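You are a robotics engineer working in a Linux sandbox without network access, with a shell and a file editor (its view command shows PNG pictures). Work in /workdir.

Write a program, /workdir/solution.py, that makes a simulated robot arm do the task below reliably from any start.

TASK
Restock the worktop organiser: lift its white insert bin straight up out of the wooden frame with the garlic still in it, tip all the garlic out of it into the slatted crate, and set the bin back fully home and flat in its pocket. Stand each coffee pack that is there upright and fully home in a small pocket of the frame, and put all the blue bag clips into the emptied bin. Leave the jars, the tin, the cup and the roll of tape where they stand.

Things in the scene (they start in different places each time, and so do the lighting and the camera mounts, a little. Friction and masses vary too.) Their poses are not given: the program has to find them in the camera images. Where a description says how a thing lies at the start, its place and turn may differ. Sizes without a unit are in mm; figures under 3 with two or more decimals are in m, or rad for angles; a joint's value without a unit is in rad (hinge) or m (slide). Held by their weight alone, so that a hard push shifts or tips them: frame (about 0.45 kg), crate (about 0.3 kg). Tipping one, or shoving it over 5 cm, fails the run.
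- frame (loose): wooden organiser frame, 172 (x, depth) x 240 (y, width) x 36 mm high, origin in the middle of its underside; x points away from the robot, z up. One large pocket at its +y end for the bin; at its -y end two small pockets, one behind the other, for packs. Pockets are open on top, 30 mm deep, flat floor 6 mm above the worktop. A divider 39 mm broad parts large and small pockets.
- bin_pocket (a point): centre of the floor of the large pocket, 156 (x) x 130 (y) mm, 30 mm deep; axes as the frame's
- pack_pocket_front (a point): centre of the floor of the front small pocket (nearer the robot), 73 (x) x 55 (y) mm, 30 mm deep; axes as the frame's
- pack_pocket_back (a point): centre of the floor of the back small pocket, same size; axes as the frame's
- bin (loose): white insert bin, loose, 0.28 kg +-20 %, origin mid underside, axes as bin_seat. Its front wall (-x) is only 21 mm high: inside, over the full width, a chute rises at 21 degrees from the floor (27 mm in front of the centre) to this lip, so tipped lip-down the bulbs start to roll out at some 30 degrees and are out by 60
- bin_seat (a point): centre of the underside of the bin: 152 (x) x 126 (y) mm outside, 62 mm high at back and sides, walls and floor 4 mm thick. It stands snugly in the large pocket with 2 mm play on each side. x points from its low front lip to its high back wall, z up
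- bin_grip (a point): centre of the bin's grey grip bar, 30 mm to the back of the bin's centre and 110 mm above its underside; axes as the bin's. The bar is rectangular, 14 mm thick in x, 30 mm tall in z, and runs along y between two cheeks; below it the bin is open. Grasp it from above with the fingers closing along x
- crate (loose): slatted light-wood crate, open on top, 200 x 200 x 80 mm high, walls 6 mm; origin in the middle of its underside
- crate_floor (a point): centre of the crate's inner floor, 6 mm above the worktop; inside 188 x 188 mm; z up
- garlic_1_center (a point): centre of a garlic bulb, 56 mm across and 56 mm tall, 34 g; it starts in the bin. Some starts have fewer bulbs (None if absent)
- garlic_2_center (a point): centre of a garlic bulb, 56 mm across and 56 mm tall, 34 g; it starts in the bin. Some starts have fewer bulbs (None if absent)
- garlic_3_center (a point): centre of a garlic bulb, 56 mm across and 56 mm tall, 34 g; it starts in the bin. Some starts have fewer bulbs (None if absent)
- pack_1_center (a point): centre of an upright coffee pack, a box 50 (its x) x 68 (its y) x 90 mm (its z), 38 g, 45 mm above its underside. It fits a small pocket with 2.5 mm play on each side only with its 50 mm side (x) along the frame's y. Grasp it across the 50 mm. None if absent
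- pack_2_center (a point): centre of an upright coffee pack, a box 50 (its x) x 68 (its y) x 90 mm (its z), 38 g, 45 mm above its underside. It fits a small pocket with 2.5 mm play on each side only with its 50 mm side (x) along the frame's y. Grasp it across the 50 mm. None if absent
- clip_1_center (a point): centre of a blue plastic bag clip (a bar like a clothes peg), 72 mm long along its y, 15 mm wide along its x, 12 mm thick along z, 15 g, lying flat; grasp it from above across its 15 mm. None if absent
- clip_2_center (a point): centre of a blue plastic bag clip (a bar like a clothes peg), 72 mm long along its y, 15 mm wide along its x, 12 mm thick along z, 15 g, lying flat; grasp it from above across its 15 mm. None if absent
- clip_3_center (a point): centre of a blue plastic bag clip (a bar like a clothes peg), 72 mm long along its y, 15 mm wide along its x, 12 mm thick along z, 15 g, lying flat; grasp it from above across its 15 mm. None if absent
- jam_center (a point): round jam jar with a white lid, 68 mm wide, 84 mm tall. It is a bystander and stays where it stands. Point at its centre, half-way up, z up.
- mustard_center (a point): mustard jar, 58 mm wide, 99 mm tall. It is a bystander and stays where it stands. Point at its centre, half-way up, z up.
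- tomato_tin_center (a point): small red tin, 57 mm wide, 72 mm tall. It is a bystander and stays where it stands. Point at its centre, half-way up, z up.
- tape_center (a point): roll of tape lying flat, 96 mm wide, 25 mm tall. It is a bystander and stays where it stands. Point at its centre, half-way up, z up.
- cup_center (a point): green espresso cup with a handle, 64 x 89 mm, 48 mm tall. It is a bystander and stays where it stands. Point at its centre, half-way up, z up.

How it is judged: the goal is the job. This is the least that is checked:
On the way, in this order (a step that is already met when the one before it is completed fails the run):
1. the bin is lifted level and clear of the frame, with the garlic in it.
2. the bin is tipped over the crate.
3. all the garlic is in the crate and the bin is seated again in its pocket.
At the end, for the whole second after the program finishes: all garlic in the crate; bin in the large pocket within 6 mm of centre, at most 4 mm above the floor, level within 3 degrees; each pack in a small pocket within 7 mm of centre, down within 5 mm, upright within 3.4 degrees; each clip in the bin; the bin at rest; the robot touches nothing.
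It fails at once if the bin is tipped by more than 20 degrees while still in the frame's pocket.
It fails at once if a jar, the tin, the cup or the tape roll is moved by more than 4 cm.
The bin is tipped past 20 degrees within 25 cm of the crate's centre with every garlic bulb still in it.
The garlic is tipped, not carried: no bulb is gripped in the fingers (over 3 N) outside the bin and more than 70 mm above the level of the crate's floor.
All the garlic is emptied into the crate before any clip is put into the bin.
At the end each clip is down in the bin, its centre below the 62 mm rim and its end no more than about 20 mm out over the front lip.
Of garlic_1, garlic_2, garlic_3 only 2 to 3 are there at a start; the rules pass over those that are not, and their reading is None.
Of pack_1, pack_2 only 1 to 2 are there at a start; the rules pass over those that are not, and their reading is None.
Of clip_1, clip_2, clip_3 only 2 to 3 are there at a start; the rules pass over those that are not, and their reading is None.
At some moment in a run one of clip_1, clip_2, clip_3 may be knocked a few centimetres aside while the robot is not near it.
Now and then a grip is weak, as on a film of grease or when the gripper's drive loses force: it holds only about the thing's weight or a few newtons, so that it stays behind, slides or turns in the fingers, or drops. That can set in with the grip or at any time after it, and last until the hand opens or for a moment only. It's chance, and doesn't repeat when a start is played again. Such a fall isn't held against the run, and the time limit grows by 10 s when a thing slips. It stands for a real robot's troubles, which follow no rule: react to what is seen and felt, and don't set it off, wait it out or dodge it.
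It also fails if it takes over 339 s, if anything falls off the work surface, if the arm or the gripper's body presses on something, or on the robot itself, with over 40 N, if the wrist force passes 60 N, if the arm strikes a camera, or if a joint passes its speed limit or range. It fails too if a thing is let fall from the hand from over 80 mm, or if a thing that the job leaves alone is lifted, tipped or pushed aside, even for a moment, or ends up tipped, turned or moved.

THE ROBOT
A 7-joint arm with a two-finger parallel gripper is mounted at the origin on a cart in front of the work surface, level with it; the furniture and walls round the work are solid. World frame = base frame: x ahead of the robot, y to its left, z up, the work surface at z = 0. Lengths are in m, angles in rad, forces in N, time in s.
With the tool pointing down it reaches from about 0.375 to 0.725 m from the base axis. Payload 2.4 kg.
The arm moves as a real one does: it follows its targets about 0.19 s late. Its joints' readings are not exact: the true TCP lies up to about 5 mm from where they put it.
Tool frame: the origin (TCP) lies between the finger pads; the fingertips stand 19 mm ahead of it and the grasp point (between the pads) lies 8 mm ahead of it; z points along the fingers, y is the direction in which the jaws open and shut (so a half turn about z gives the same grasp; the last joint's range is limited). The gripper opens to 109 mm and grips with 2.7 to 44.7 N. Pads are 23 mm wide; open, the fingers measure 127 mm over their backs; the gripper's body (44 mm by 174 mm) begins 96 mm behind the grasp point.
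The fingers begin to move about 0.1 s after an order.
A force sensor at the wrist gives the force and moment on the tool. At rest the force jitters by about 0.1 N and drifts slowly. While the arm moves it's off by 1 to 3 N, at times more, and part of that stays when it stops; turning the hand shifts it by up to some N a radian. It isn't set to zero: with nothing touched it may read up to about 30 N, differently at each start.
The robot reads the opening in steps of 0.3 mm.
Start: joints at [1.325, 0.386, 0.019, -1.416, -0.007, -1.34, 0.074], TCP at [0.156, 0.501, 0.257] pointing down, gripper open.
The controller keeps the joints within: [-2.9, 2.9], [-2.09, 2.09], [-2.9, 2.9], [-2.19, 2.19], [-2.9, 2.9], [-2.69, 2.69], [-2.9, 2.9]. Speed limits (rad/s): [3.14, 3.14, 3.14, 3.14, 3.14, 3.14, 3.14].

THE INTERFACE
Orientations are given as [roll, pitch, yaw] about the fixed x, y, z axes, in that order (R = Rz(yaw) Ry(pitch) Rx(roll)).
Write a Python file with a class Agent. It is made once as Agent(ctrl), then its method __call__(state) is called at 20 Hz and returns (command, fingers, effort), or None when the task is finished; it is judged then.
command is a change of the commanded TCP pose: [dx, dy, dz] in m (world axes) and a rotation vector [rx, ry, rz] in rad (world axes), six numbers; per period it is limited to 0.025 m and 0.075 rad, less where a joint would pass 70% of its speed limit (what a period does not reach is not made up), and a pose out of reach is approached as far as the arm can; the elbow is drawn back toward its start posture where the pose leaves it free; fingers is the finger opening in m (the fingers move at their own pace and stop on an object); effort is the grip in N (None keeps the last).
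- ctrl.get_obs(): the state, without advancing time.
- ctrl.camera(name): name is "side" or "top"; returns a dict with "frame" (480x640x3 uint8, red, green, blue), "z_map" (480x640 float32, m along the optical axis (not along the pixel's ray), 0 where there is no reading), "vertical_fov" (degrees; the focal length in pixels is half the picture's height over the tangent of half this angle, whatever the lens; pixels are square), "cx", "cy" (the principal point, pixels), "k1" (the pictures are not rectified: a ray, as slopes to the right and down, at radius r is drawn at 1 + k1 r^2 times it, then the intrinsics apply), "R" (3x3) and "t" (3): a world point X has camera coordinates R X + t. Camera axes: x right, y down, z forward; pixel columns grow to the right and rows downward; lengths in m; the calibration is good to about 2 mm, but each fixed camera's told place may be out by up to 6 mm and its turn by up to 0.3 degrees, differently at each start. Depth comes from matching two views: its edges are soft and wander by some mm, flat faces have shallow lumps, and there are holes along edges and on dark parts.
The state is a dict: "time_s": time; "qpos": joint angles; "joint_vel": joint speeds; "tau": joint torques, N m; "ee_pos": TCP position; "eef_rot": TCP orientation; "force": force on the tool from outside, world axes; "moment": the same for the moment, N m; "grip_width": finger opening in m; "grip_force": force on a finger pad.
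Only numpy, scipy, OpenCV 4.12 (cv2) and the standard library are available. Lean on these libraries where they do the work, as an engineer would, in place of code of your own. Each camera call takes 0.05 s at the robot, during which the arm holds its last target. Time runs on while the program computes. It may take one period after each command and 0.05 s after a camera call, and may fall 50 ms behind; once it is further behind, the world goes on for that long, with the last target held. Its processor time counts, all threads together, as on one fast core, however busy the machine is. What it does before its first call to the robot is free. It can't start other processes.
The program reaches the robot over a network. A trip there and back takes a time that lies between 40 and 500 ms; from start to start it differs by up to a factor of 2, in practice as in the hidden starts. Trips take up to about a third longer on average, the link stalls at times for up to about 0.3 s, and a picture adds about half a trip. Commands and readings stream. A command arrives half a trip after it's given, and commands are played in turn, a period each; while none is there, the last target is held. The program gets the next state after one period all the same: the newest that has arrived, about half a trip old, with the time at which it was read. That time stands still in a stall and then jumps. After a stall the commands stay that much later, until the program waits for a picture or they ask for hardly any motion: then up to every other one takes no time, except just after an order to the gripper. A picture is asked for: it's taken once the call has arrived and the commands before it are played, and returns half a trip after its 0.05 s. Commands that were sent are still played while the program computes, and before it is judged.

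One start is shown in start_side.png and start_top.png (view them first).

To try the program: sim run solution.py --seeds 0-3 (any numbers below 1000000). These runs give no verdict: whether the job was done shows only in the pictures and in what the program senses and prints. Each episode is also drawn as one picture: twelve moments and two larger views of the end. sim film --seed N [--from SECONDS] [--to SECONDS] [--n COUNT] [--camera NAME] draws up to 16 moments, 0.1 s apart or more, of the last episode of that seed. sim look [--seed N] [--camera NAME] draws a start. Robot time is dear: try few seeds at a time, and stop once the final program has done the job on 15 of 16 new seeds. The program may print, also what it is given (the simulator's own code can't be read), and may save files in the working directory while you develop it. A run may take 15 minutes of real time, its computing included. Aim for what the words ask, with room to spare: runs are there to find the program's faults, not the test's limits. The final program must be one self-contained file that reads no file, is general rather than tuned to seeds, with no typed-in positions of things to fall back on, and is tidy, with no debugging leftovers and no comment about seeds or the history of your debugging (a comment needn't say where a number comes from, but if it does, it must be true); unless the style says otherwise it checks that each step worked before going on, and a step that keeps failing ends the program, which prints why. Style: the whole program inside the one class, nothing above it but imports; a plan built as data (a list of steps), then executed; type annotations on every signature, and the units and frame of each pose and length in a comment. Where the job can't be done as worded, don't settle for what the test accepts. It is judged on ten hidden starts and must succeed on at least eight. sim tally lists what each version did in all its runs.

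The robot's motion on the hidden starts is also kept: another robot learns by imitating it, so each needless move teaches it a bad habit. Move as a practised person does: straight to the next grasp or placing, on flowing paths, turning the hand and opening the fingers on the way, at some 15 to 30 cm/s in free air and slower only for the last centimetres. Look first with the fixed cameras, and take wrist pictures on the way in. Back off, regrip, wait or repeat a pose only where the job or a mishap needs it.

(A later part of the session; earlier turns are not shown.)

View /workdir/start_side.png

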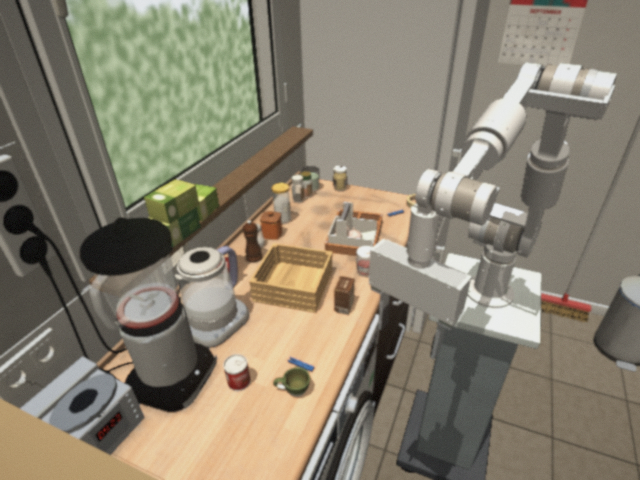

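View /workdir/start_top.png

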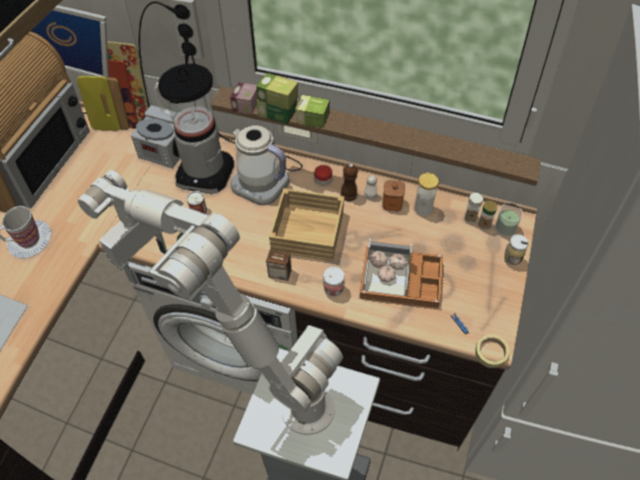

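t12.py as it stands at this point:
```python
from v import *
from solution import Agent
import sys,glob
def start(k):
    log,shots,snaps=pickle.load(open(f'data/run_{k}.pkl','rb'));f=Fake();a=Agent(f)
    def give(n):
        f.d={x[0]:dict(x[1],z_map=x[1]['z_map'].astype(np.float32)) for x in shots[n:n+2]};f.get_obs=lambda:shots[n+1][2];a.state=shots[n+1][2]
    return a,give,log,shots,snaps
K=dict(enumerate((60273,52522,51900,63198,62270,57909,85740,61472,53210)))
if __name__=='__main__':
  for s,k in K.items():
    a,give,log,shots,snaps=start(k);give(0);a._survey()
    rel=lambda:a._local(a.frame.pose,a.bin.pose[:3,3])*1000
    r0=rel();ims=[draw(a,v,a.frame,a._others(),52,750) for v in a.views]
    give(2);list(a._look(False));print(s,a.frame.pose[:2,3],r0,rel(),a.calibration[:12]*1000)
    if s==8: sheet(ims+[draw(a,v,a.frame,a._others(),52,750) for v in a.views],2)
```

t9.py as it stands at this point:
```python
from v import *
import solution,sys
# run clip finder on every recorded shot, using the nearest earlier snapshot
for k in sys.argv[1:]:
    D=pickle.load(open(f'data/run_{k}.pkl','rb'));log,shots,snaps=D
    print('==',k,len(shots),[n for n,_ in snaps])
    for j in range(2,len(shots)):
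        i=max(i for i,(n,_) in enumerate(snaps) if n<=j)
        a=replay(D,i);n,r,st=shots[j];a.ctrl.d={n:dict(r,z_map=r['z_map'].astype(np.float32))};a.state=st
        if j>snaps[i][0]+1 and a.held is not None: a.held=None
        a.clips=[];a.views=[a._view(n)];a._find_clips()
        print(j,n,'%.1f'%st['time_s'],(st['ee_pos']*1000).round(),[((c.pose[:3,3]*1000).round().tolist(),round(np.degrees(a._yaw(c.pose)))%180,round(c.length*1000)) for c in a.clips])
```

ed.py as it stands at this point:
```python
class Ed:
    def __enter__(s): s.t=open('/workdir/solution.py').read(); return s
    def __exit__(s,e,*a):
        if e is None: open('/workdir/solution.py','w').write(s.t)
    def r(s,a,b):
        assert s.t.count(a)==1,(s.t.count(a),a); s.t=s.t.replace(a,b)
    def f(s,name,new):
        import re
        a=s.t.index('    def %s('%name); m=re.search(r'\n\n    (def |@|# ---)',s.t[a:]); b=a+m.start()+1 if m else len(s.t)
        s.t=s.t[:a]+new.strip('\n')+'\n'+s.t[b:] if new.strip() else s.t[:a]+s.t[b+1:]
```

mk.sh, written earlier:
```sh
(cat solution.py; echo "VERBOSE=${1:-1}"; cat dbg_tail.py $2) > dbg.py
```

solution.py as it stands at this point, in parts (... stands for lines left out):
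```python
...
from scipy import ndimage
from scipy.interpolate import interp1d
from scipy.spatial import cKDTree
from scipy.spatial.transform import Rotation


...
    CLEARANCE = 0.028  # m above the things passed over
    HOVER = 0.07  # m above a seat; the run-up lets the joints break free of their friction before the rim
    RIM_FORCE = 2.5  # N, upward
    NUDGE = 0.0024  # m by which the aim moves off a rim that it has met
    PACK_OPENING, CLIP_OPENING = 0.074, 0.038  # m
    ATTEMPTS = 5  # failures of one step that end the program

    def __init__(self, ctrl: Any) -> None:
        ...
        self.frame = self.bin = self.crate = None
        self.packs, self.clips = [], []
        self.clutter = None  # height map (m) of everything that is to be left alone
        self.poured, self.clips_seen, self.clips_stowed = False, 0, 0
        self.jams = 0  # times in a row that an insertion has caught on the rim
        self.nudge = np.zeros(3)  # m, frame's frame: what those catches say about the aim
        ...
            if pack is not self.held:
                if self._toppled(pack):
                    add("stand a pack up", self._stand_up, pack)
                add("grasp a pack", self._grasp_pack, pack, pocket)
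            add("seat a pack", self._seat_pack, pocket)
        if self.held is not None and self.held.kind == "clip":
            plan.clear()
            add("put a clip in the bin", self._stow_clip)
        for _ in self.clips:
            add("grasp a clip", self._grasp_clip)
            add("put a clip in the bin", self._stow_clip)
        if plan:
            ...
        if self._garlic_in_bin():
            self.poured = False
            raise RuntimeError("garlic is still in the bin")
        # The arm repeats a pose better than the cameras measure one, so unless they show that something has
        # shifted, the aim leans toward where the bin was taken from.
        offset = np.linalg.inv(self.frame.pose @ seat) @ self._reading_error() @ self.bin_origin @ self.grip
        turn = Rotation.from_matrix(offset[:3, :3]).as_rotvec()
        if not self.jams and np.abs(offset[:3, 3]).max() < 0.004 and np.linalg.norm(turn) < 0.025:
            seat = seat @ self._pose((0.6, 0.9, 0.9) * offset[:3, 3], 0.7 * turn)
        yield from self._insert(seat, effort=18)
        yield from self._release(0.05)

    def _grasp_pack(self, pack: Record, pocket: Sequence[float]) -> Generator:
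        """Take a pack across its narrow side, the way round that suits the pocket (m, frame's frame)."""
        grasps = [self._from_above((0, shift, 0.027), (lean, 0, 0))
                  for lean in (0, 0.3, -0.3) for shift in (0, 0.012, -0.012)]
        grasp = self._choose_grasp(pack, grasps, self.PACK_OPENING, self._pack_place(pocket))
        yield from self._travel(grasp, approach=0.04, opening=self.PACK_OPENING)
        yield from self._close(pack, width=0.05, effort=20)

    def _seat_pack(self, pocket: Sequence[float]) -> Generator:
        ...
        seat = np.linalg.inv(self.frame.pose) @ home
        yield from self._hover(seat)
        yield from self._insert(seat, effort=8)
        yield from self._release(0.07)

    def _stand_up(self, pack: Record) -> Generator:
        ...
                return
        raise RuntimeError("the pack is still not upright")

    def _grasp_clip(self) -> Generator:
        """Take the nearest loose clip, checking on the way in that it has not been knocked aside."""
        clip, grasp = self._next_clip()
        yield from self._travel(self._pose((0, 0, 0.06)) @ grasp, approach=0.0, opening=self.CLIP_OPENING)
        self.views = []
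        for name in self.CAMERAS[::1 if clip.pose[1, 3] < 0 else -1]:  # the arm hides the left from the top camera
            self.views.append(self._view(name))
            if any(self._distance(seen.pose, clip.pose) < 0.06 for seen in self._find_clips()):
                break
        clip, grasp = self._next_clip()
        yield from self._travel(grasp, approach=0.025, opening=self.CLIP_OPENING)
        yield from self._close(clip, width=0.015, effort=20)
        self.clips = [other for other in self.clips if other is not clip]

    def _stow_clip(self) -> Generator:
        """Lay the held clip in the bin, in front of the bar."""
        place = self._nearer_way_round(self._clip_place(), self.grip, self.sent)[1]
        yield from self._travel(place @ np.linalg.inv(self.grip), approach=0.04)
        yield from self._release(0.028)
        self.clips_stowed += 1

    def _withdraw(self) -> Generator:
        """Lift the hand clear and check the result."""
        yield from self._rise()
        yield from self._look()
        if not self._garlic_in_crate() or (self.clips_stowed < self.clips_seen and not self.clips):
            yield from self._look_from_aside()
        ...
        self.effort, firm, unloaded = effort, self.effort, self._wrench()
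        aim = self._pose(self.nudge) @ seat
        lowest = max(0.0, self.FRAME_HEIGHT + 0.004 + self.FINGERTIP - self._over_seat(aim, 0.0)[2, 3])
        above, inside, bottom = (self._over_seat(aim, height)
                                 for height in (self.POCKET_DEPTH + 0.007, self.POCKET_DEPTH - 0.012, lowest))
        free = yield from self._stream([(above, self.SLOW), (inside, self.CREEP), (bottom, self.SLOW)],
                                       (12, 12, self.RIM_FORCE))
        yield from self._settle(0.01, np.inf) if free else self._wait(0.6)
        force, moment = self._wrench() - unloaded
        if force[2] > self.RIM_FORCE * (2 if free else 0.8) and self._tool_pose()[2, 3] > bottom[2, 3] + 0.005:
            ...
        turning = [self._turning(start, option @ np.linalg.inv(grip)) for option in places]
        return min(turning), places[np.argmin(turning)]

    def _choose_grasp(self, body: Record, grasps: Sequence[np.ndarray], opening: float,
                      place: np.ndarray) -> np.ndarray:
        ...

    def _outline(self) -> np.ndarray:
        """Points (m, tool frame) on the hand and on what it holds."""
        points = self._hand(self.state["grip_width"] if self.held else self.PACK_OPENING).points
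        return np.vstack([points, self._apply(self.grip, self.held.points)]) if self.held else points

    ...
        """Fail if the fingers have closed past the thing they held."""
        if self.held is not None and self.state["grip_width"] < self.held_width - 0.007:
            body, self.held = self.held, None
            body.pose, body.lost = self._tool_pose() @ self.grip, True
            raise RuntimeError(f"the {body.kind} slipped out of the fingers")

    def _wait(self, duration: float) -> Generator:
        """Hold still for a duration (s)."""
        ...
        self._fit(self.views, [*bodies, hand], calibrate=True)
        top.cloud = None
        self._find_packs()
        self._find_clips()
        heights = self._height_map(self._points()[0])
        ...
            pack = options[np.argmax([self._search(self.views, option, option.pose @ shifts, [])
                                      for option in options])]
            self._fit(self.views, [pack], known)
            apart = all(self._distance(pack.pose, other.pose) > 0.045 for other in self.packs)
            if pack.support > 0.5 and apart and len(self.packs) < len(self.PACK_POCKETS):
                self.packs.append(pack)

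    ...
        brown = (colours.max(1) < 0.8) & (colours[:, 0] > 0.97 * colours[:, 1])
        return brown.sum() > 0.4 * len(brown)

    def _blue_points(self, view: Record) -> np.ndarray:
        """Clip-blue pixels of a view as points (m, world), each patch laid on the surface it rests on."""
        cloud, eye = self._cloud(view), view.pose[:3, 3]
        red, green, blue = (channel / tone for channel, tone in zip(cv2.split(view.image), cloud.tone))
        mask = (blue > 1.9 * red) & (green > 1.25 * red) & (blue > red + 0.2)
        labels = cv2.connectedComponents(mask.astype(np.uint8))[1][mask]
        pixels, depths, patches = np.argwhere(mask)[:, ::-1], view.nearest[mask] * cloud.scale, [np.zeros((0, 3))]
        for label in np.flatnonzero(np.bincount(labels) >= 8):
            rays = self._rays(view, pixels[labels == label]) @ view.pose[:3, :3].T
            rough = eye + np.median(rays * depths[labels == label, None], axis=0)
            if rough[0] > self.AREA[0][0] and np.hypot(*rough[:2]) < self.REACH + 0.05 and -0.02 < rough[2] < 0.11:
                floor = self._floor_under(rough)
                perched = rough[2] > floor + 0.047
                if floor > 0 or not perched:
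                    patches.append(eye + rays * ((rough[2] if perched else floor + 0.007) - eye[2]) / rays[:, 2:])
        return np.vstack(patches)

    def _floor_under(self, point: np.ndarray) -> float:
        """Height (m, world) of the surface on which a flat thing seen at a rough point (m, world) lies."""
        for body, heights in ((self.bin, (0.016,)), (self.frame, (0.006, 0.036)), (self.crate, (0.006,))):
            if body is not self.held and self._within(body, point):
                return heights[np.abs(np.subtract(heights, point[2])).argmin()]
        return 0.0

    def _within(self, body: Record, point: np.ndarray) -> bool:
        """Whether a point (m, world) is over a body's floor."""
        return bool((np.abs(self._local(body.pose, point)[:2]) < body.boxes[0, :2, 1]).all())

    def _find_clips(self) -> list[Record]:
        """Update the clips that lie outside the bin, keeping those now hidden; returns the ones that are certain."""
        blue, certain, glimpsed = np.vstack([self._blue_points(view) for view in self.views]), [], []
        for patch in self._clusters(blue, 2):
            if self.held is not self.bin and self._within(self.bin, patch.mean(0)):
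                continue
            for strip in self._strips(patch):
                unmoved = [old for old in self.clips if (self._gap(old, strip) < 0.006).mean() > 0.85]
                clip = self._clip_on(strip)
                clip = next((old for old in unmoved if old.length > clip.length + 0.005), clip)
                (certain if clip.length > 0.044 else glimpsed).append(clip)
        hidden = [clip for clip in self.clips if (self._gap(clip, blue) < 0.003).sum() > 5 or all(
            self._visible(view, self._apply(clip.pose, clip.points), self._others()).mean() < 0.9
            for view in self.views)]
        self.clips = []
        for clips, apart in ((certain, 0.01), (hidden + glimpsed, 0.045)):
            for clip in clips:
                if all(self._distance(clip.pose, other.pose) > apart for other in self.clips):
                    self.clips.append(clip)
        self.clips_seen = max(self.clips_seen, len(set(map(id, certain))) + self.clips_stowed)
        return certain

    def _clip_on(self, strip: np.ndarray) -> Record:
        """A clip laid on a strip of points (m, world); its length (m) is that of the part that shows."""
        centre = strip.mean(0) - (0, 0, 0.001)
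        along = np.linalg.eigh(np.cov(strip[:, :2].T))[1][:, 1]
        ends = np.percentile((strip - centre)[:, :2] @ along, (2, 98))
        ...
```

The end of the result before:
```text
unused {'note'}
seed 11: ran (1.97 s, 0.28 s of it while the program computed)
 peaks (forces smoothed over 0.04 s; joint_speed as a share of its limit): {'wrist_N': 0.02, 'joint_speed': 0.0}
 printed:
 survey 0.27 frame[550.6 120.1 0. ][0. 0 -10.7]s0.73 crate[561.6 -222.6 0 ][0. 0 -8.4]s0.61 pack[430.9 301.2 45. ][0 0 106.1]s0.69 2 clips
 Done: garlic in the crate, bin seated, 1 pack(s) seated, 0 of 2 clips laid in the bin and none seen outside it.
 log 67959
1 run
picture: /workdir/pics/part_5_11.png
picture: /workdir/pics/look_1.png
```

```bash
cd /workdir && sh mk.sh 0; cat > t15.py <<'EOF'
from t12 import *
a,give,log,shots,snaps=start(67959);give(0);a._survey()
ims=[]
for c in a.clips:
    print(c.pose[:3,3],np.degrees(a._yaw(c.pose)),c.length,a._local(a.crate.pose,c.pose[:3,3]))
    ims+=[draw(a,v,c,a._others()+a.clips,40,500) for v in a.views]
    tips=a._pose((0,0,-.019));H=a._obstacles(.005,without=c)
    for lean in(0,.25,-.25,.5,-.5):
        P=c.pose@np.array([a._from_above((0,s,-.001+.011*abs(lean)),(lean,0,0))@tips for s in(0,.01,-.01,.02,-.02)])
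        print(lean,a._intrusion(H,P,a._hand(.038).points).clip(0).sum(1)*1000)
h=cv2.resize(cv2.applyColorMap((a._obstacles(0)*1500).clip(0,255).astype(np.uint8)[::-1,::-1],cv2.COLORMAP_JET),(1000,500),interpolation=0)
sheet(ims+[h[:,:500],h[:,500:]],2)
EOF
python3 t15.py
```

View /workdir/a.png

```text
unused {'note'}
[ 0.43 -0.35  0.01] 79.9947725016698 0.04604508100728766 [-0.11 -0.14  0.01]
0 [0. 0. 0. 0. 0.]
0.25 [0. 0. 0. 0. 0.]
-0.25 [0. 0. 0. 0. 0.]
0.5 [0. 0. 0. 0. 0.]
-0.5 [0. 0. 0. 0. 0.]
[0.42 0.5  0.01] 18.02512736824665 0.054881298269073356 [-0.24  0.69  0.01]
0 [152.77   0.   206.51   0.   219.08]
0.25 [154.58  59.05 201.59   0.   162.69]
-0.25 [ 97.19   0.   166.98   0.   215.39]
0.5 [141.29  77.64 194.67   2.06 139.92]
-0.5 [ 60.44   0.   130.09   0.   200.3 ]
```

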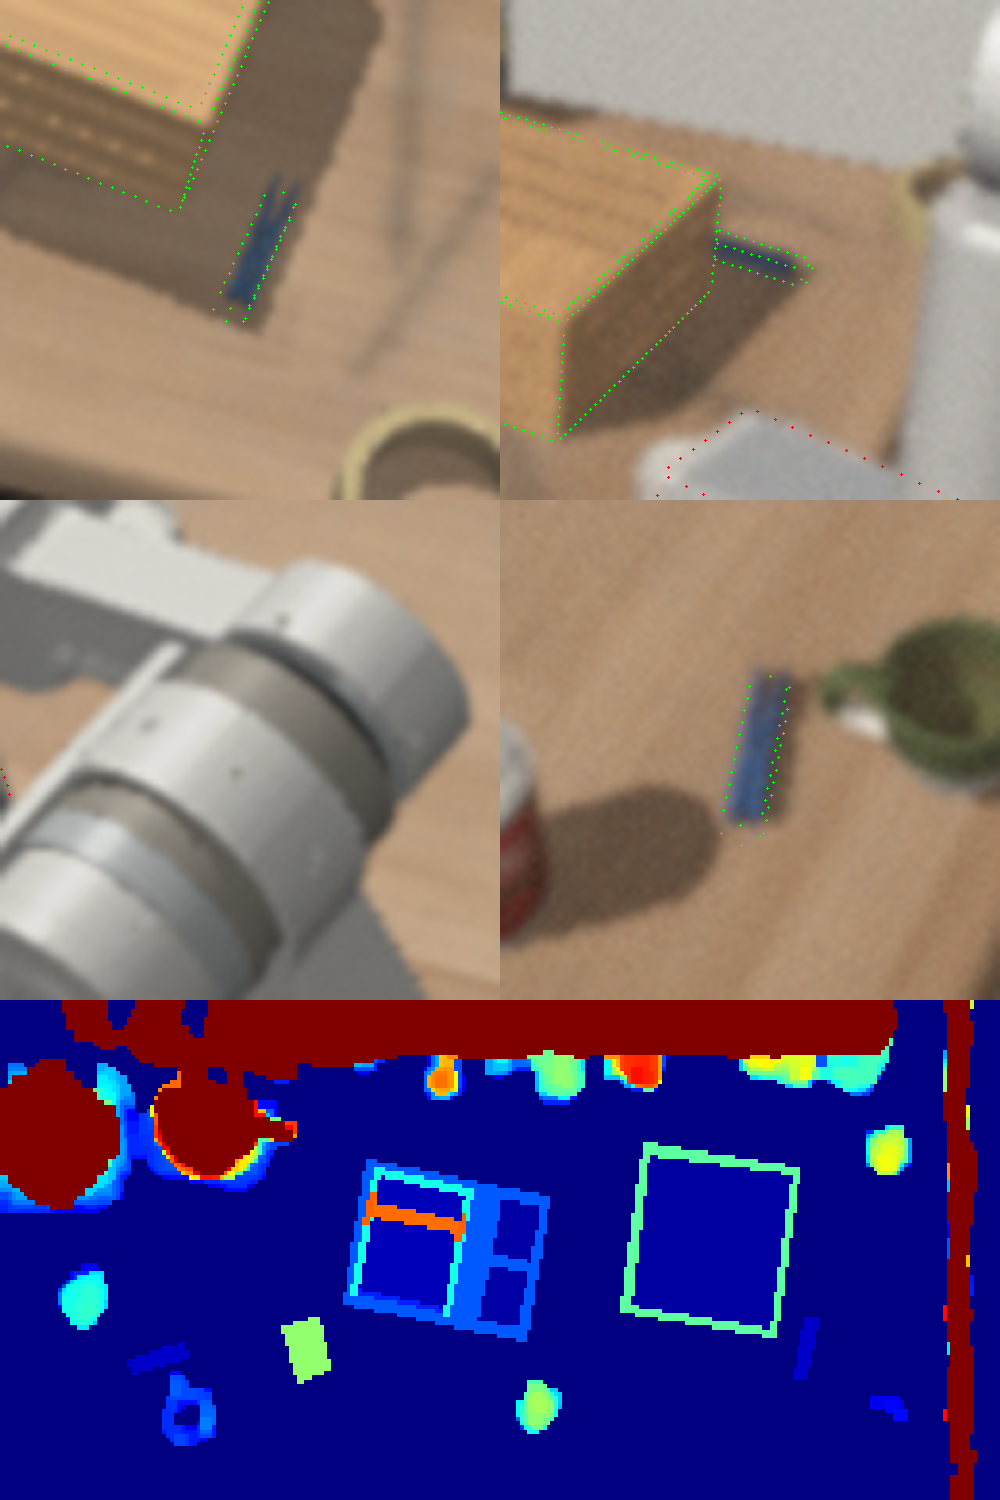

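```bash
cd /workdir && OMP_NUM_THREADS=1 python3 t9.py 58958 | sed 's/\.0//g'; cat > t16.py <<'EOF'
from t12 import *
trace(58958,9.3,13,4)
D=pickle.load(open('data/run_58958.pkl','rb'))
for i in range(len(D[2])): print([((c.pose[:3,3]*1000).round().tolist(),round(c.length*1000)) for c in replay(D,i).clips])
ims=[]
for k in(67959,58958,64334,60273):
    a,give,log,shots,snaps=start(k);give(0);a._survey()
    for h in(a._height_map(a._points()[0]),a.clutter): ims.append(cv2.resize(cv2.applyColorMap((h*6000).clip(0,255).astype(np.uint8)[::-1,::-1],cv2.COLORMAP_JET),None,fx=3,fy=3,interpolation=0))
sheet(ims,2)
EOF
python3 t16.py
```

View /workdir/a.png

```text
== 58958 26 [2, 4, 6, 8, 10, 12, 14, 16, 18, 24]
2 top 4.1 [606.  92. 161.] [([349, -344, 6], 56, 52), ([391, -285, 6], 120, 56), ([415, 129, 6], 72, 60)]
3 side 4.3 [606.  92. 161.] [([347, -344, 6], 53, 53), ([394, -286, 6], 120, 60), ([412, 128, 6], 70, 58)]
4 top 11.4 [ 605. -296.  187.] [([351, -345, 6], 56, 53), ([393, -286, 6], 120, 56), ([416, 128, 6], 72, 60)]
5 side 11.7 [ 605. -295.  187.] [([349, -345, 6], 53, 53), ([396, -287, 6], 121, 60), ([413, 128, 6], 70, 58)]
6 top 15.8 [607.  91. 182.] [([352, -346, 6], 56, 53), ([393, -287, 6], 120, 56)]
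7 side 16.1 [608.  91. 182.] [([349, -346, 6], 53, 54), ([397, -288, 6], 121, 60), ([414, 128, 6], 69, 58)]
8 top 20.1 [608.  92. 184.] [([352, -346, 6], 56, 53), ([394, -287, 6], 120, 56), ([462, 120, 6], 73, 56)]
9 side 20.4 [608.  93. 183.] [([350, -346, 6], 53, 54), ([397, -288, 6], 120, 60), ([460, 119, 6], 71, 56)]
10 top 21.8 [608. 100. 182.] [([352, -346, 6], 56, 54), ([394, -287, 6], 120, 56), ([462, 120, 6], 73, 56)]
11 side 22 [608.  99. 182.] [([350, -346, 6], 53, 54), ([398, -288, 6], 120, 60), ([460, 120, 6], 70, 55)]
12 top 25.9 [609.  99. 181.] [([353, -346, 6], 56, 53), ([394, -287, 6], 120, 56), ([463, 120, 6], 73, 53)]
13 side 26.2 [609.  98. 181.] [([350, -346, 6], 53, 54), ([398, -288, 6], 121, 60), ([460, 119, 6], 68, 56)]
14 top 27.8 [609.  97. 181.] [([353, -346, 6], 56, 53), ([394, -287, 6], 120, 56), ([461, 120, 6], 73, 55)]
15 side 28.2 [609.  98. 181.] [([350, -346, 6], 53, 54), ([398, -288, 6], 121, 60), ([459, 120, 6], 69, 58)]
16 top 38.7 [603. -34. 149.] [([353, -346, 6], 56, 53), ([394, -287, 6], 120, 56), ([462, 120, 6], 71, 49)]
17 side 39 [603. -34. 148.] [([350, -346, 6], 53, 54), ([398, -288, 6], 120, 60)]
18 top 49.1 [520. -24. 148.] [([353, -346, 6], 56, 53), ([394, -287, 6], 120, 55), ([461, 121, 6], 73, 50)]
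19 side 49.4 [519. -24. 148.] [([350, -345, 6], 53, 54), ([398, -287, 6], 120, 60)]
20 side 54.6 [469. 118.  89.] [([350, -345, 6], 53, 54), ([398, -287, 6], 120, 60), ([446, 125, 6], 67, 27)]
21 side 61.2 [413. 129.  91.] [([350, -345, 6], 53, 54), ([398, -287, 6], 121, 60)]
22 top 61.4 [413. 128.  85.] [([353, -346, 6], 56, 53), ([394, -287, 6], 120, 56)]
23 top 71.6 [ 352. -345.   90.] [([350, -345, 6], 56, 55)]
24 top 78 [548.  76. 200.] []
25 side 78.3 [548.  76. 201.] []
9.32 [ 586.8 -388.7  219.3] [ 598.1 -338.9  194.8] [-0.4 -1.5 -3.5] [-0.04  0.51 -0.84] 13.8 40.0 0.0 40
9.53 [ 589.6 -377.4  210. ] [ 600.6 -322.6  187.3] [-0.1  0.2 -3. ] [ 0.26  0.39 -0.82] 13.8 40.0 0.0 40
9.73 [ 593.3 -357.2  201.5] [ 602.2 -311.7  186.2] [ 0.7 -0.4 -3.1] [ 0.48  0.39 -0.83] 13.8 40.0 0.0 40
9.93 [ 597.3 -337.1  194.9] [ 603.7 -301.8  186.6] [-0.6 -0.2 -3.6] [ 0.66  0.38 -0.82] 13.8 40.0 0.0 40
10.10 [ 601.3 -322.4  188.6] [ 604.7 -295.7  187.1] [-0.4 -0.6 -3. ] [ 0.83  0.31 -0.8 ] 13.8 40.0 0.0 40
10.32 [ 603.  -309.9  186.4] [ 604.8 -295.1  187.1] [-0.  -0.1 -2.8] [ 1.01  0.35 -0.85] 13.8 40.0 0.0 40
10.53 [ 605.1 -299.9  185.6] [ 604.8 -295.1  187.1] [ 0.6 -1.  -3.2] [ 1.2   0.33 -0.85] 13.8 40.0 0.0 40
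10.69 [ 606.3 -294.8  185.8] [ 604.8 -295.1  187.1] [-0.4 -0.1 -3.5] [ 1.31  0.28 -0.83] 13.8 40.0 0.0 40
11.95 [ 604.7 -295.3  187.2] [ 604.3 -299.4  196.3] [ 0.2 -0.1 -2.6] [ 1.31  0.3  -0.85] 13.8 40.0 0.0 40
12.14 [ 605.1 -294.3  187.6] [ 602.1 -320.   231.4] [ 0.5 -0.6 -3.3] [ 1.31  0.28 -0.84] 13.8 40.0 0.0 40
12.34 [ 604.6 -299.8  202.4] [ 597.8 -350.3  246. ] [ 1.6  0.4 -3.4] [ 1.23  0.31 -0.86] 13.8 40.0 0.0 40
12.51 [ 602.3 -316.6  225.7] [ 593.1 -381.   244.1] [-1.2 -1.  -2.3] [ 1.07  0.32 -0.84] 13.8 40.0 0.0 40
12.72 [ 596.9 -347.9  241.2] [ 589.  -406.5  230.6] [ 0.6  0.1 -2.7] [ 0.75  0.34 -0.85] 13.8 40.0 0.0 40
12.93 [ 590.5 -377.5  241.1] [ 587.7 -396.3  221.6] [ 0.9 -0.3 -1.9] [ 0.55  0.43 -0.85] 13.8 40.0 0.0 40
[([348.0, -343.0, 6.0], 54), ([392.0, -286.0, 6.0], 57), ([414.0, 128.0, 6.0], 60)]
[([350.0, -345.0, 6.0], 54), ([394.0, -287.0, 6.0], 58), ([415.0, 128.0, 6.0], 60)]
[([350.0, -346.0, 6.0], 54), ([394.0, -288.0, 6.0], 58), ([415.0, 127.0, 6.0], 60)]
[([351.0, -346.0, 6.0], 54), ([395.0, -288.0, 6.0], 58), ([414.0, 128.0, 6.0], 58)]
[([351.0, -345.0, 6.0], 54), ([395.0, -287.0, 6.0], 58), ([461.0, 120.0, 6.0], 57), ([414.0, 128.0, 6.0], 58)]
[([351.0, -346.0, 6.0], 55), ([395.0, -287.0, 6.0], 58), ([461.0, 120.0, 6.0], 56), ([414.0, 128.0, 6.0], 58)]
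[([351.0, -346.0, 6.0], 54), ([395.0, -288.0, 6.0], 57), ([462.0, 120.0, 6.0], 56), ([414.0, 128.0, 6.0], 58)]
[([351.0, -346.0, 6.0], 54), ([395.0, -287.0, 6.0], 58), ([460.0, 120.0, 6.0], 58), ([414.0, 128.0, 6.0], 58)]
[([351.0, -345.0, 6.0], 54), ([395.0, -287.0, 6.0], 58), ([460.0, 120.0, 6.0], 58), ([414.0, 128.0, 6.0], 58)]
[]
```

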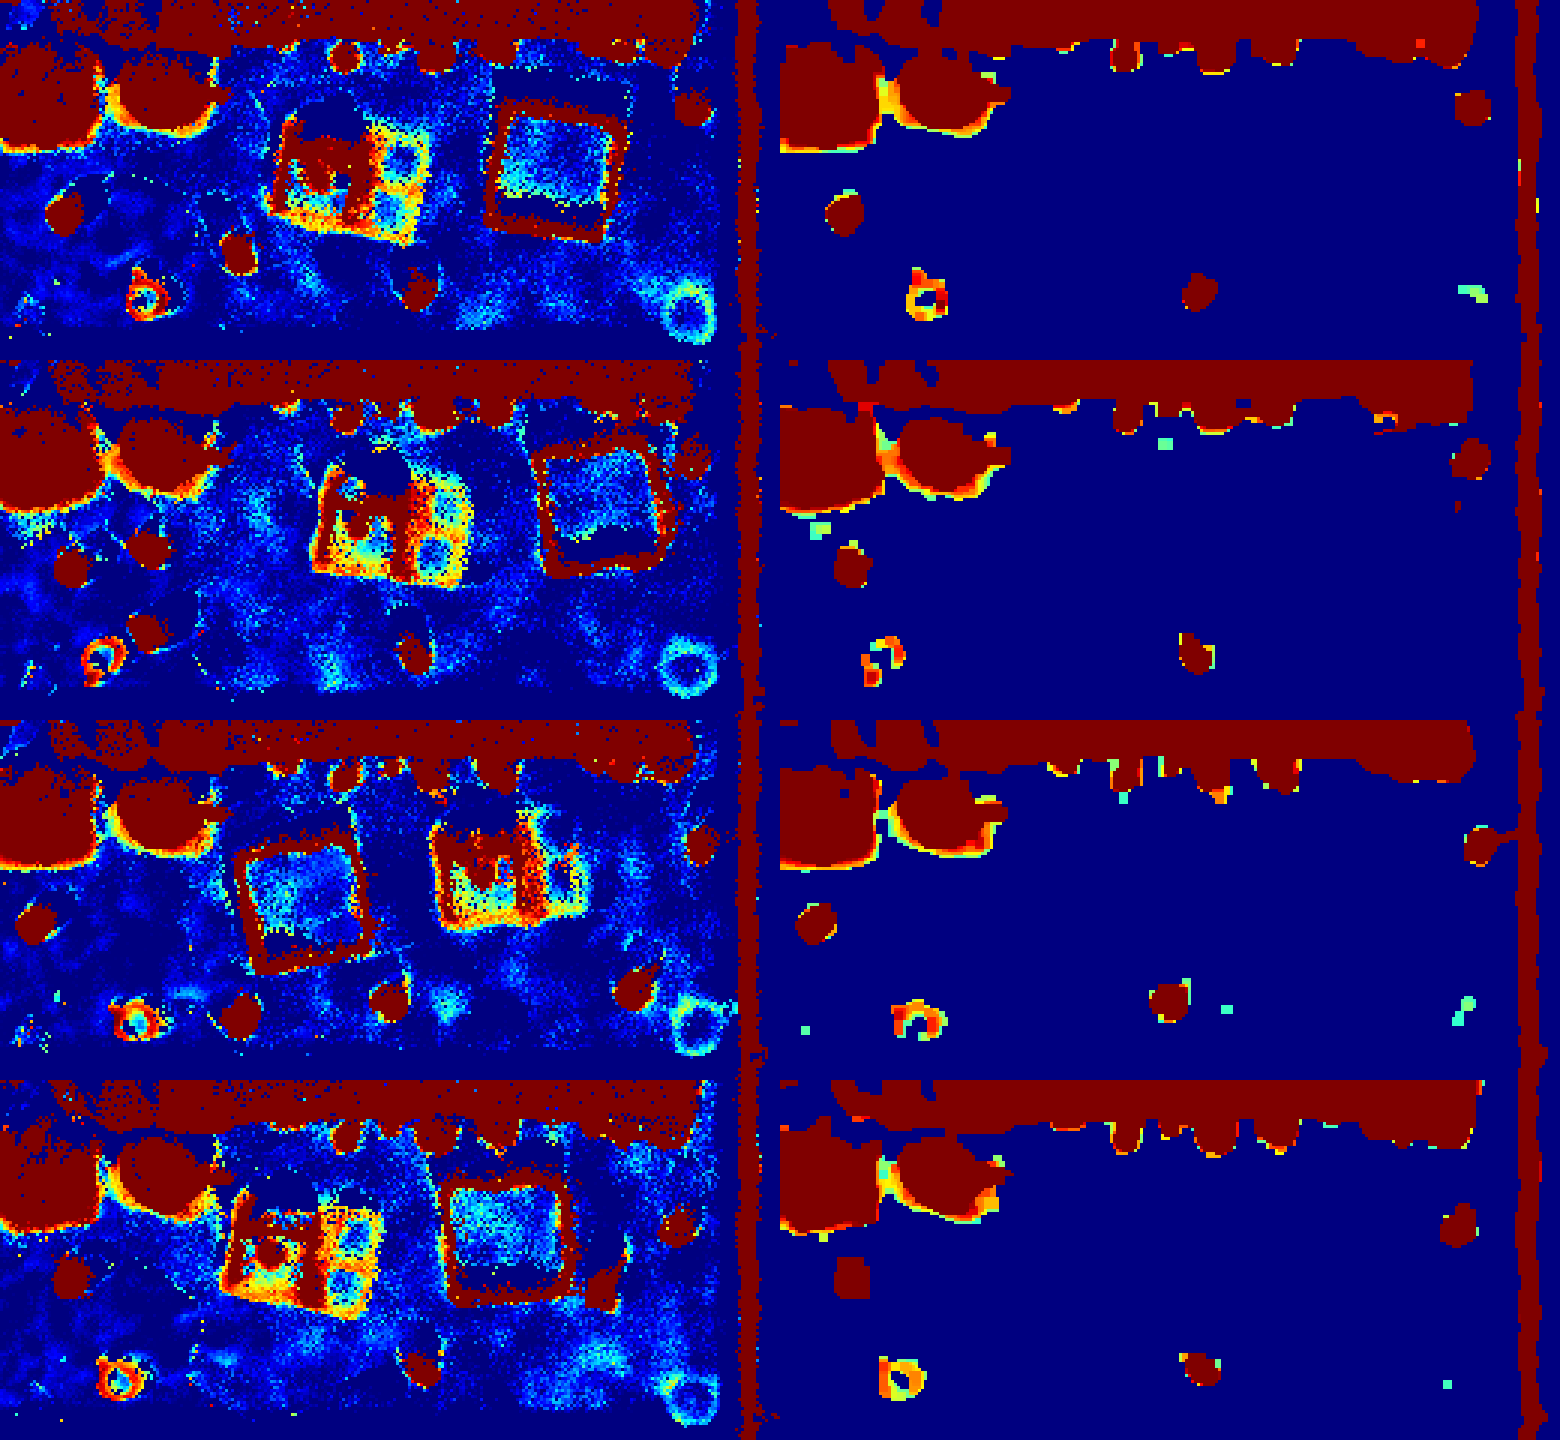

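```bash
cd /workdir && cat > e8.py <<'EOF'
from ed import Ed
with Ed() as e:
    e.r('''    PACK_OPENING, CLIP_OPENING = 0.074, 0.038  # m
''','''    ROOM = 0.007  # m that a grasp should leave around the hand
    # Grasps: TCP height over the centre (m) and leans (rad) to try, then the width gripped (m) and the largest
    # sideways shift (m), first for the proper way and then for the other way, which is for tight spots.
    GRASPS = {"pack": (0.027, (0, 0.3, -0.3), (0.05, 0.012), (0.068, 0.006)),
              "clip": (0.018, (0,), (0.015, 0.024), (0.072, 0.009))}
''')
    e.r("NUDGE = 0.0024","NUDGE = 0.0019")
    e.r("self.poured, self.clips_seen, self.clips_stowed = False, 0, 0","self.poured, self.clip_fell, self.clips_seen, self.clips_stowed = False, False, 0, 0")
    e.r("            seat = seat @ self._pose((0.6, 0.9, 0.9) * offset[:3, 3], 0.7 * turn)\n","            self.nudge, seat = (0.5, 0.5, 0.9) * offset[:3, 3], seat @ self._pose(turn=0.5 * turn)\n")
    e.r('''        # The arm repeats a pose better than the cameras measure one, so unless they show that something has
        # shifted, the aim leans toward where the bin was taken from.
''','''        # Unless the cameras show that something has shifted, the aim leans toward where the bin was taken from.
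''')
    e.r('''        above, inside, bottom = (self._over_seat(aim, height)
                                 for height in (self.POCKET_DEPTH + 0.007, self.POCKET_DEPTH - 0.012, lowest))
        free = yield from self._stream([(above, self.SLOW), (inside, self.CREEP), (bottom, self.SLOW)],
                                       (12, 12, self.RIM_FORCE))
''','''        stages = ((self.HOVER - 0.008, self.SLOW), (self.POCKET_DEPTH + 0.007, self.SLOW),
                  (self.POCKET_DEPTH - 0.012, self.CREEP), (lowest, self.SLOW))
        path, bottom = [(self._over_seat(aim, height), speed) for height, speed in stages], self._over_seat(aim, lowest)
        free = yield from self._stream(path, (12, 12, self.RIM_FORCE))
''')
    e.f('_grasp_pack','''
    def _grasp_pack(self, pack: Record, pocket: Sequence[float]) -> Generator:
        """Take a pack, the way round that suits the pocket (m, frame's frame)."""
        grasp = self._choose_grasp([pack], self._pack_place(pocket))
        yield from self._travel(grasp.pose, approach=0.04, opening=grasp.opening)
        yield from self._close(pack, grasp.width, effort=20)
''')
    e.r("yield from self._release(0.07)","yield from self._release(min(self.held_width + 0.02, 0.076))")
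    e.f('_grasp_clip','''
    def _grasp_clip(self) -> Generator:
        """Take the handiest loose clip, checking on the way in that it has not been knocked aside."""
        grasp = self._choose_grasp(self.clips, self._clip_place())
        yield from self._travel(self._pose((0, 0, 0.06)) @ grasp.pose, approach=0.0, opening=grasp.opening)
        self.views = []
        for name in self.CAMERAS[::1 if grasp.pose[1, 3] < 0 else -1]:  # the arm hides the left from the top camera
            self.views.append(self._view(name))
            if any(self._distance(seen.pose, grasp.body.pose) < 0.03 for seen in self._find_clips()):
                break
        grasp = self._choose_grasp(self.clips, self._clip_place())
        yield from self._travel(grasp.pose, approach=0.025, opening=grasp.opening)
        yield from self._close(grasp.body, grasp.width, effort=20)
        self.clips = [clip for clip in self.clips if clip is not grasp.body]
''')
    e.f('_stow_clip','''
    def _stow_clip(self) -> Generator:
        """Lay the held clip in the bin, in front of the bar; one held by its ends goes across the others."""
        place = self._clip_place()
        if self.held_width > 0.05:
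            place = self.bin.pose @ self._pose(self.CLIP_PLACES[0]) @ self._pose((0, 0, 0.01), (0, 0, np.pi / 2))
        place = self._nearer_way_round(place, self.grip, self.sent)[1]
        yield from self._travel(place @ np.linalg.inv(self.grip), approach=0.04)
        yield from self._release(self.held_width + 0.012)
        self.clips_stowed += 1
''')
    e.f('_next_clip','')
    e.f('_choose_grasp','''
    def _choose_grasp(self, bodies: Sequence[Record], place: np.ndarray) -> Record:
        """A grasp on the nearest of some bodies, cramped ones last, the way round that suits a place pose."""
        if not bodies:
            raise RuntimeError("nothing to grasp is in sight")
        grasps = [self._roomiest_grasp(body) for body in bodies]
        grasp = grasps[np.argmin([self._distance(grasp.pose, self.sent) + 2 * (grasp.cost >= self.ROOM / 2)
                                  for grasp in grasps])]
        if grasp.blocked:
            raise RuntimeError(f"there is no room for the fingers around the {grasp.body.kind}")
        options = [grasp.pose, grasp.pose @ self._pose(turn=(0, 0, np.pi))]
        turning = [self._turning(self.sent, option)
                   + self._nearer_way_round(place, np.linalg.inv(option) @ grasp.body.pose, option)[0]
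                   for option in options]
        grasp.pose = options[np.argmin(turning)]
        return grasp

    def _roomiest_grasp(self, body: Record) -> Record:
        """The first grasp (TCP pose, width and opening in m) that leaves room around the hand, or the least cramped."""
        height, leans, *ways = self.GRASPS[body.kind]
        near = (self.clutter > 0) & (np.linalg.norm(self.cell_centres - body.pose[:2, 3], axis=-1) < 0.15)
        grasps = []
        for way, lean, slack, share in itertools.product((0, 1), leans, (0.02, 0.012), (0, 0.5, -0.5, 1, -1)):
            width, shift = ways[way]
            pose = (body.pose @ self._pose(turn=(0, 0, way * np.pi / 2))
                    @ self._from_above((0, share * shift, height), (lean, 0, 0)))
            points = self._apply(pose, self._hand(width + slack).points)
            gaps = np.min([self._gap(other, points) for other in self._standing(without=body)], axis=0)
            to_clutter = np.hypot(cdist(points[:, :2], self.cell_centres[near]),
                                  (points[:, 2:] - self.clutter[near]).clip(0)).min(1, initial=1) - self.CELL / 2
            lack, blocked = (self.ROOM - np.minimum(gaps, to_clutter)).clip(0), gaps.min() < 0.001
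            grasps.append(Record(body=body, pose=pose, width=width, opening=width + slack, blocked=blocked,
                                 cost=lack.max() + lack.mean() + (way / 2 + abs(lean)) * self.ROOM + blocked))
            if not lack.any():
                break
        return grasps[np.argmin([grasp.cost for grasp in grasps])]
''')
    e.r("from scipy.spatial.transform","from scipy.spatial.distance import cdist\nfrom scipy.spatial.transform")
    e.r("if self.held else self.PACK_OPENING)","if self.held else 0.08)")
    e.f('_obstacles','''
    def _standing(self, without: Optional[Record]) -> list[Record]:
        """The known bodies on the worktop, except for one."""
        return [body for body in (self.frame, self.crate, self.bin, *self.packs, *self.clips)
                if body is not self.held and body is not without and not body.lost]

    def _obstacles(self, margin: float, without: Optional[Record] = None) -> np.ndarray:
        """Height map (m) of everything on the worktop, widened by a margin (m)."""
        heights = np.max([self.clutter, *map(self._relief, self._standing(without))], axis=0)
        size = 2 * round(margin / self.CELL) + 1
        return cv2.dilate(heights, cv2.getStructuringElement(cv2.MORPH_ELLIPSE, (size, size)))
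''')
    e.r('''            body.pose, body.lost = self._tool_pose() @ self.grip, True
''','''            body.pose, body.lost = self._tool_pose() @ self.grip, True
            self.clip_fell |= body.kind == "clip"
''')
    e.f('_blue_points','''
    def _blue_points(self, view: Record) -> np.ndarray:
        """Clip-blue pixels of a view as points (m, world) outside the bin, each patch laid on what it rests on.

        Depth is poor on so small a thing, so a clip is taken to lie on the worktop unless one has been dropped.
        """
        cloud, eye = self._cloud(view), view.pose[:3, 3]
        red, green, blue = (channel / tone for channel, tone in zip(cv2.split(view.image), cloud.tone))
        mask = (blue > 1.9 * red) & (green > 1.25 * red) & (blue > red + 0.17)
        labels = cv2.connectedComponents(mask.astype(np.uint8))[1][mask]
        pixels, depths, patches = np.argwhere(mask)[:, ::-1], view.nearest[mask] * cloud.scale, [np.zeros((0, 3))]
        for label in np.flatnonzero(np.bincount(labels) >= 8):
            rays = self._rays(view, pixels[labels == label]) @ view.pose[:3, :3].T
            rough = eye + rays.mean(0) * np.percentile(depths[labels == label], 65)
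            floor = self._floor_under(rough) if self.clip_fell else 0.0
            perched = rough[2] > floor + 0.047
            patch, at_bin_floor = (eye + rays * (height - eye[2]) / rays[:, 2:]
                                   for height in (rough[2] if perched else floor + 0.007, 0.023))
            x, y, z = patch.mean(0)
            stowed = self.held is not self.bin and self._within(self.bin, at_bin_floor.mean(0))
            if x > self.AREA[0][0] and np.hypot(x, y) < self.REACH and z < (0.11 if floor else 0.01) and not stowed:
                patches.append(patch)
        return np.vstack(patches)
''')
    e.f('_find_clips','''
    def _find_clips(self) -> list[Record]:
        """Update the clips that lie outside the bin, keeping those now hidden; returns the ones that are certain."""
        blue, certain, glimpsed = np.vstack([self._blue_points(view) for view in self.views]), [], []
        for strip in itertools.chain(*map(self._strips, self._clusters(blue, 2))):
            unmoved = [old for old in self.clips if (self._gap(old, strip) < 0.006).mean() > 0.85]
            clip = self._clip_on(strip)
            clip = next((old for old in unmoved if old.length > clip.length + 0.005), clip)
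            (certain if clip.length > 0.044 else glimpsed).append(clip)
        moved = [clip for clip in certain if self._apart(clip, self.clips, 0.015)]
        glimpsed = [old for old in self.clips if (self._gap(old, blue) < 0.003).sum() > 5] + glimpsed
        hidden = [old for old in self.clips if self._apart(old, moved, 0.1) and all(
            self._visible(view, self._apply(old.pose, old.points), self._others()).mean() < 0.8 for view in self.views)]
        self.clips = []
        for clips, distance in ((certain, 0.01), (glimpsed + hidden, 0.045)):
            for clip in clips:
                if self._apart(clip, self.clips, distance):
                    self.clips.append(clip)
        self.clips_seen = max(self.clips_seen, len(set(map(id, certain))) + self.clips_stowed)
        return certain

    def _apart(self, body: Record, others: Sequence[Record], distance: float) -> bool:
        """Whether a body is more than a horizontal distance (m) from each of some others."""
        return all(self._distance(body.pose, other.pose) > distance for other in others)
''')
    e.r('''            apart = all(self._distance(pack.pose, other.pose) > 0.045 for other in self.packs)
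            if pack.support > 0.5 and apart and len''','''            if pack.support > 0.5 and self._apart(pack, self.packs, 0.045) and len''')
EOF
python3 e8.py; sh mk.sh 0; cat > t17.py <<'EOF'
from t12 import *
ims=[]
for k in(67959,58958,64334,60273,52522,63198,62270,57909,85740,61472):
    a,give,log,shots,snaps=start(k);give(0);a._survey()
    P,C=a._points();r,g,b=C.T
    m=(g>1.13*r)&(b<g)&(P[:,2]<.06)
    h=a._height_map(P[m]+(0,0,.02));im=np.dstack([(a._obstacles(0)>0)*160,(h>0)*255,h*0]).astype(np.uint8)
    ims.append(cv2.resize(im[::-1,::-1],None,fx=2,fy=2,interpolation=0));print(k,len(a.clips),[round(c.length*1000) for c in a.clips])
    if k==67959: print(a._project(a.views[0],a.clips[0].pose[:3,3])*600/640+(0,675))
sheet(ims,3)
EOF
python3 t17.py
```

View /workdir/a.png

```text
unused {'note'}
67959 2 [46, 55]
[439.99 972.69]
58958 3 [54, 57, 60]
64334 2 [56, 61]
60273 2 [62, 50]
52522 2 [57, 58]
63198 3 [61, 64, 63]
62270 3 [59, 47, 58]
57909 3 [58, 59, 60]
85740 2 [63, 55]
61472 3 [63, 63, 62]
```

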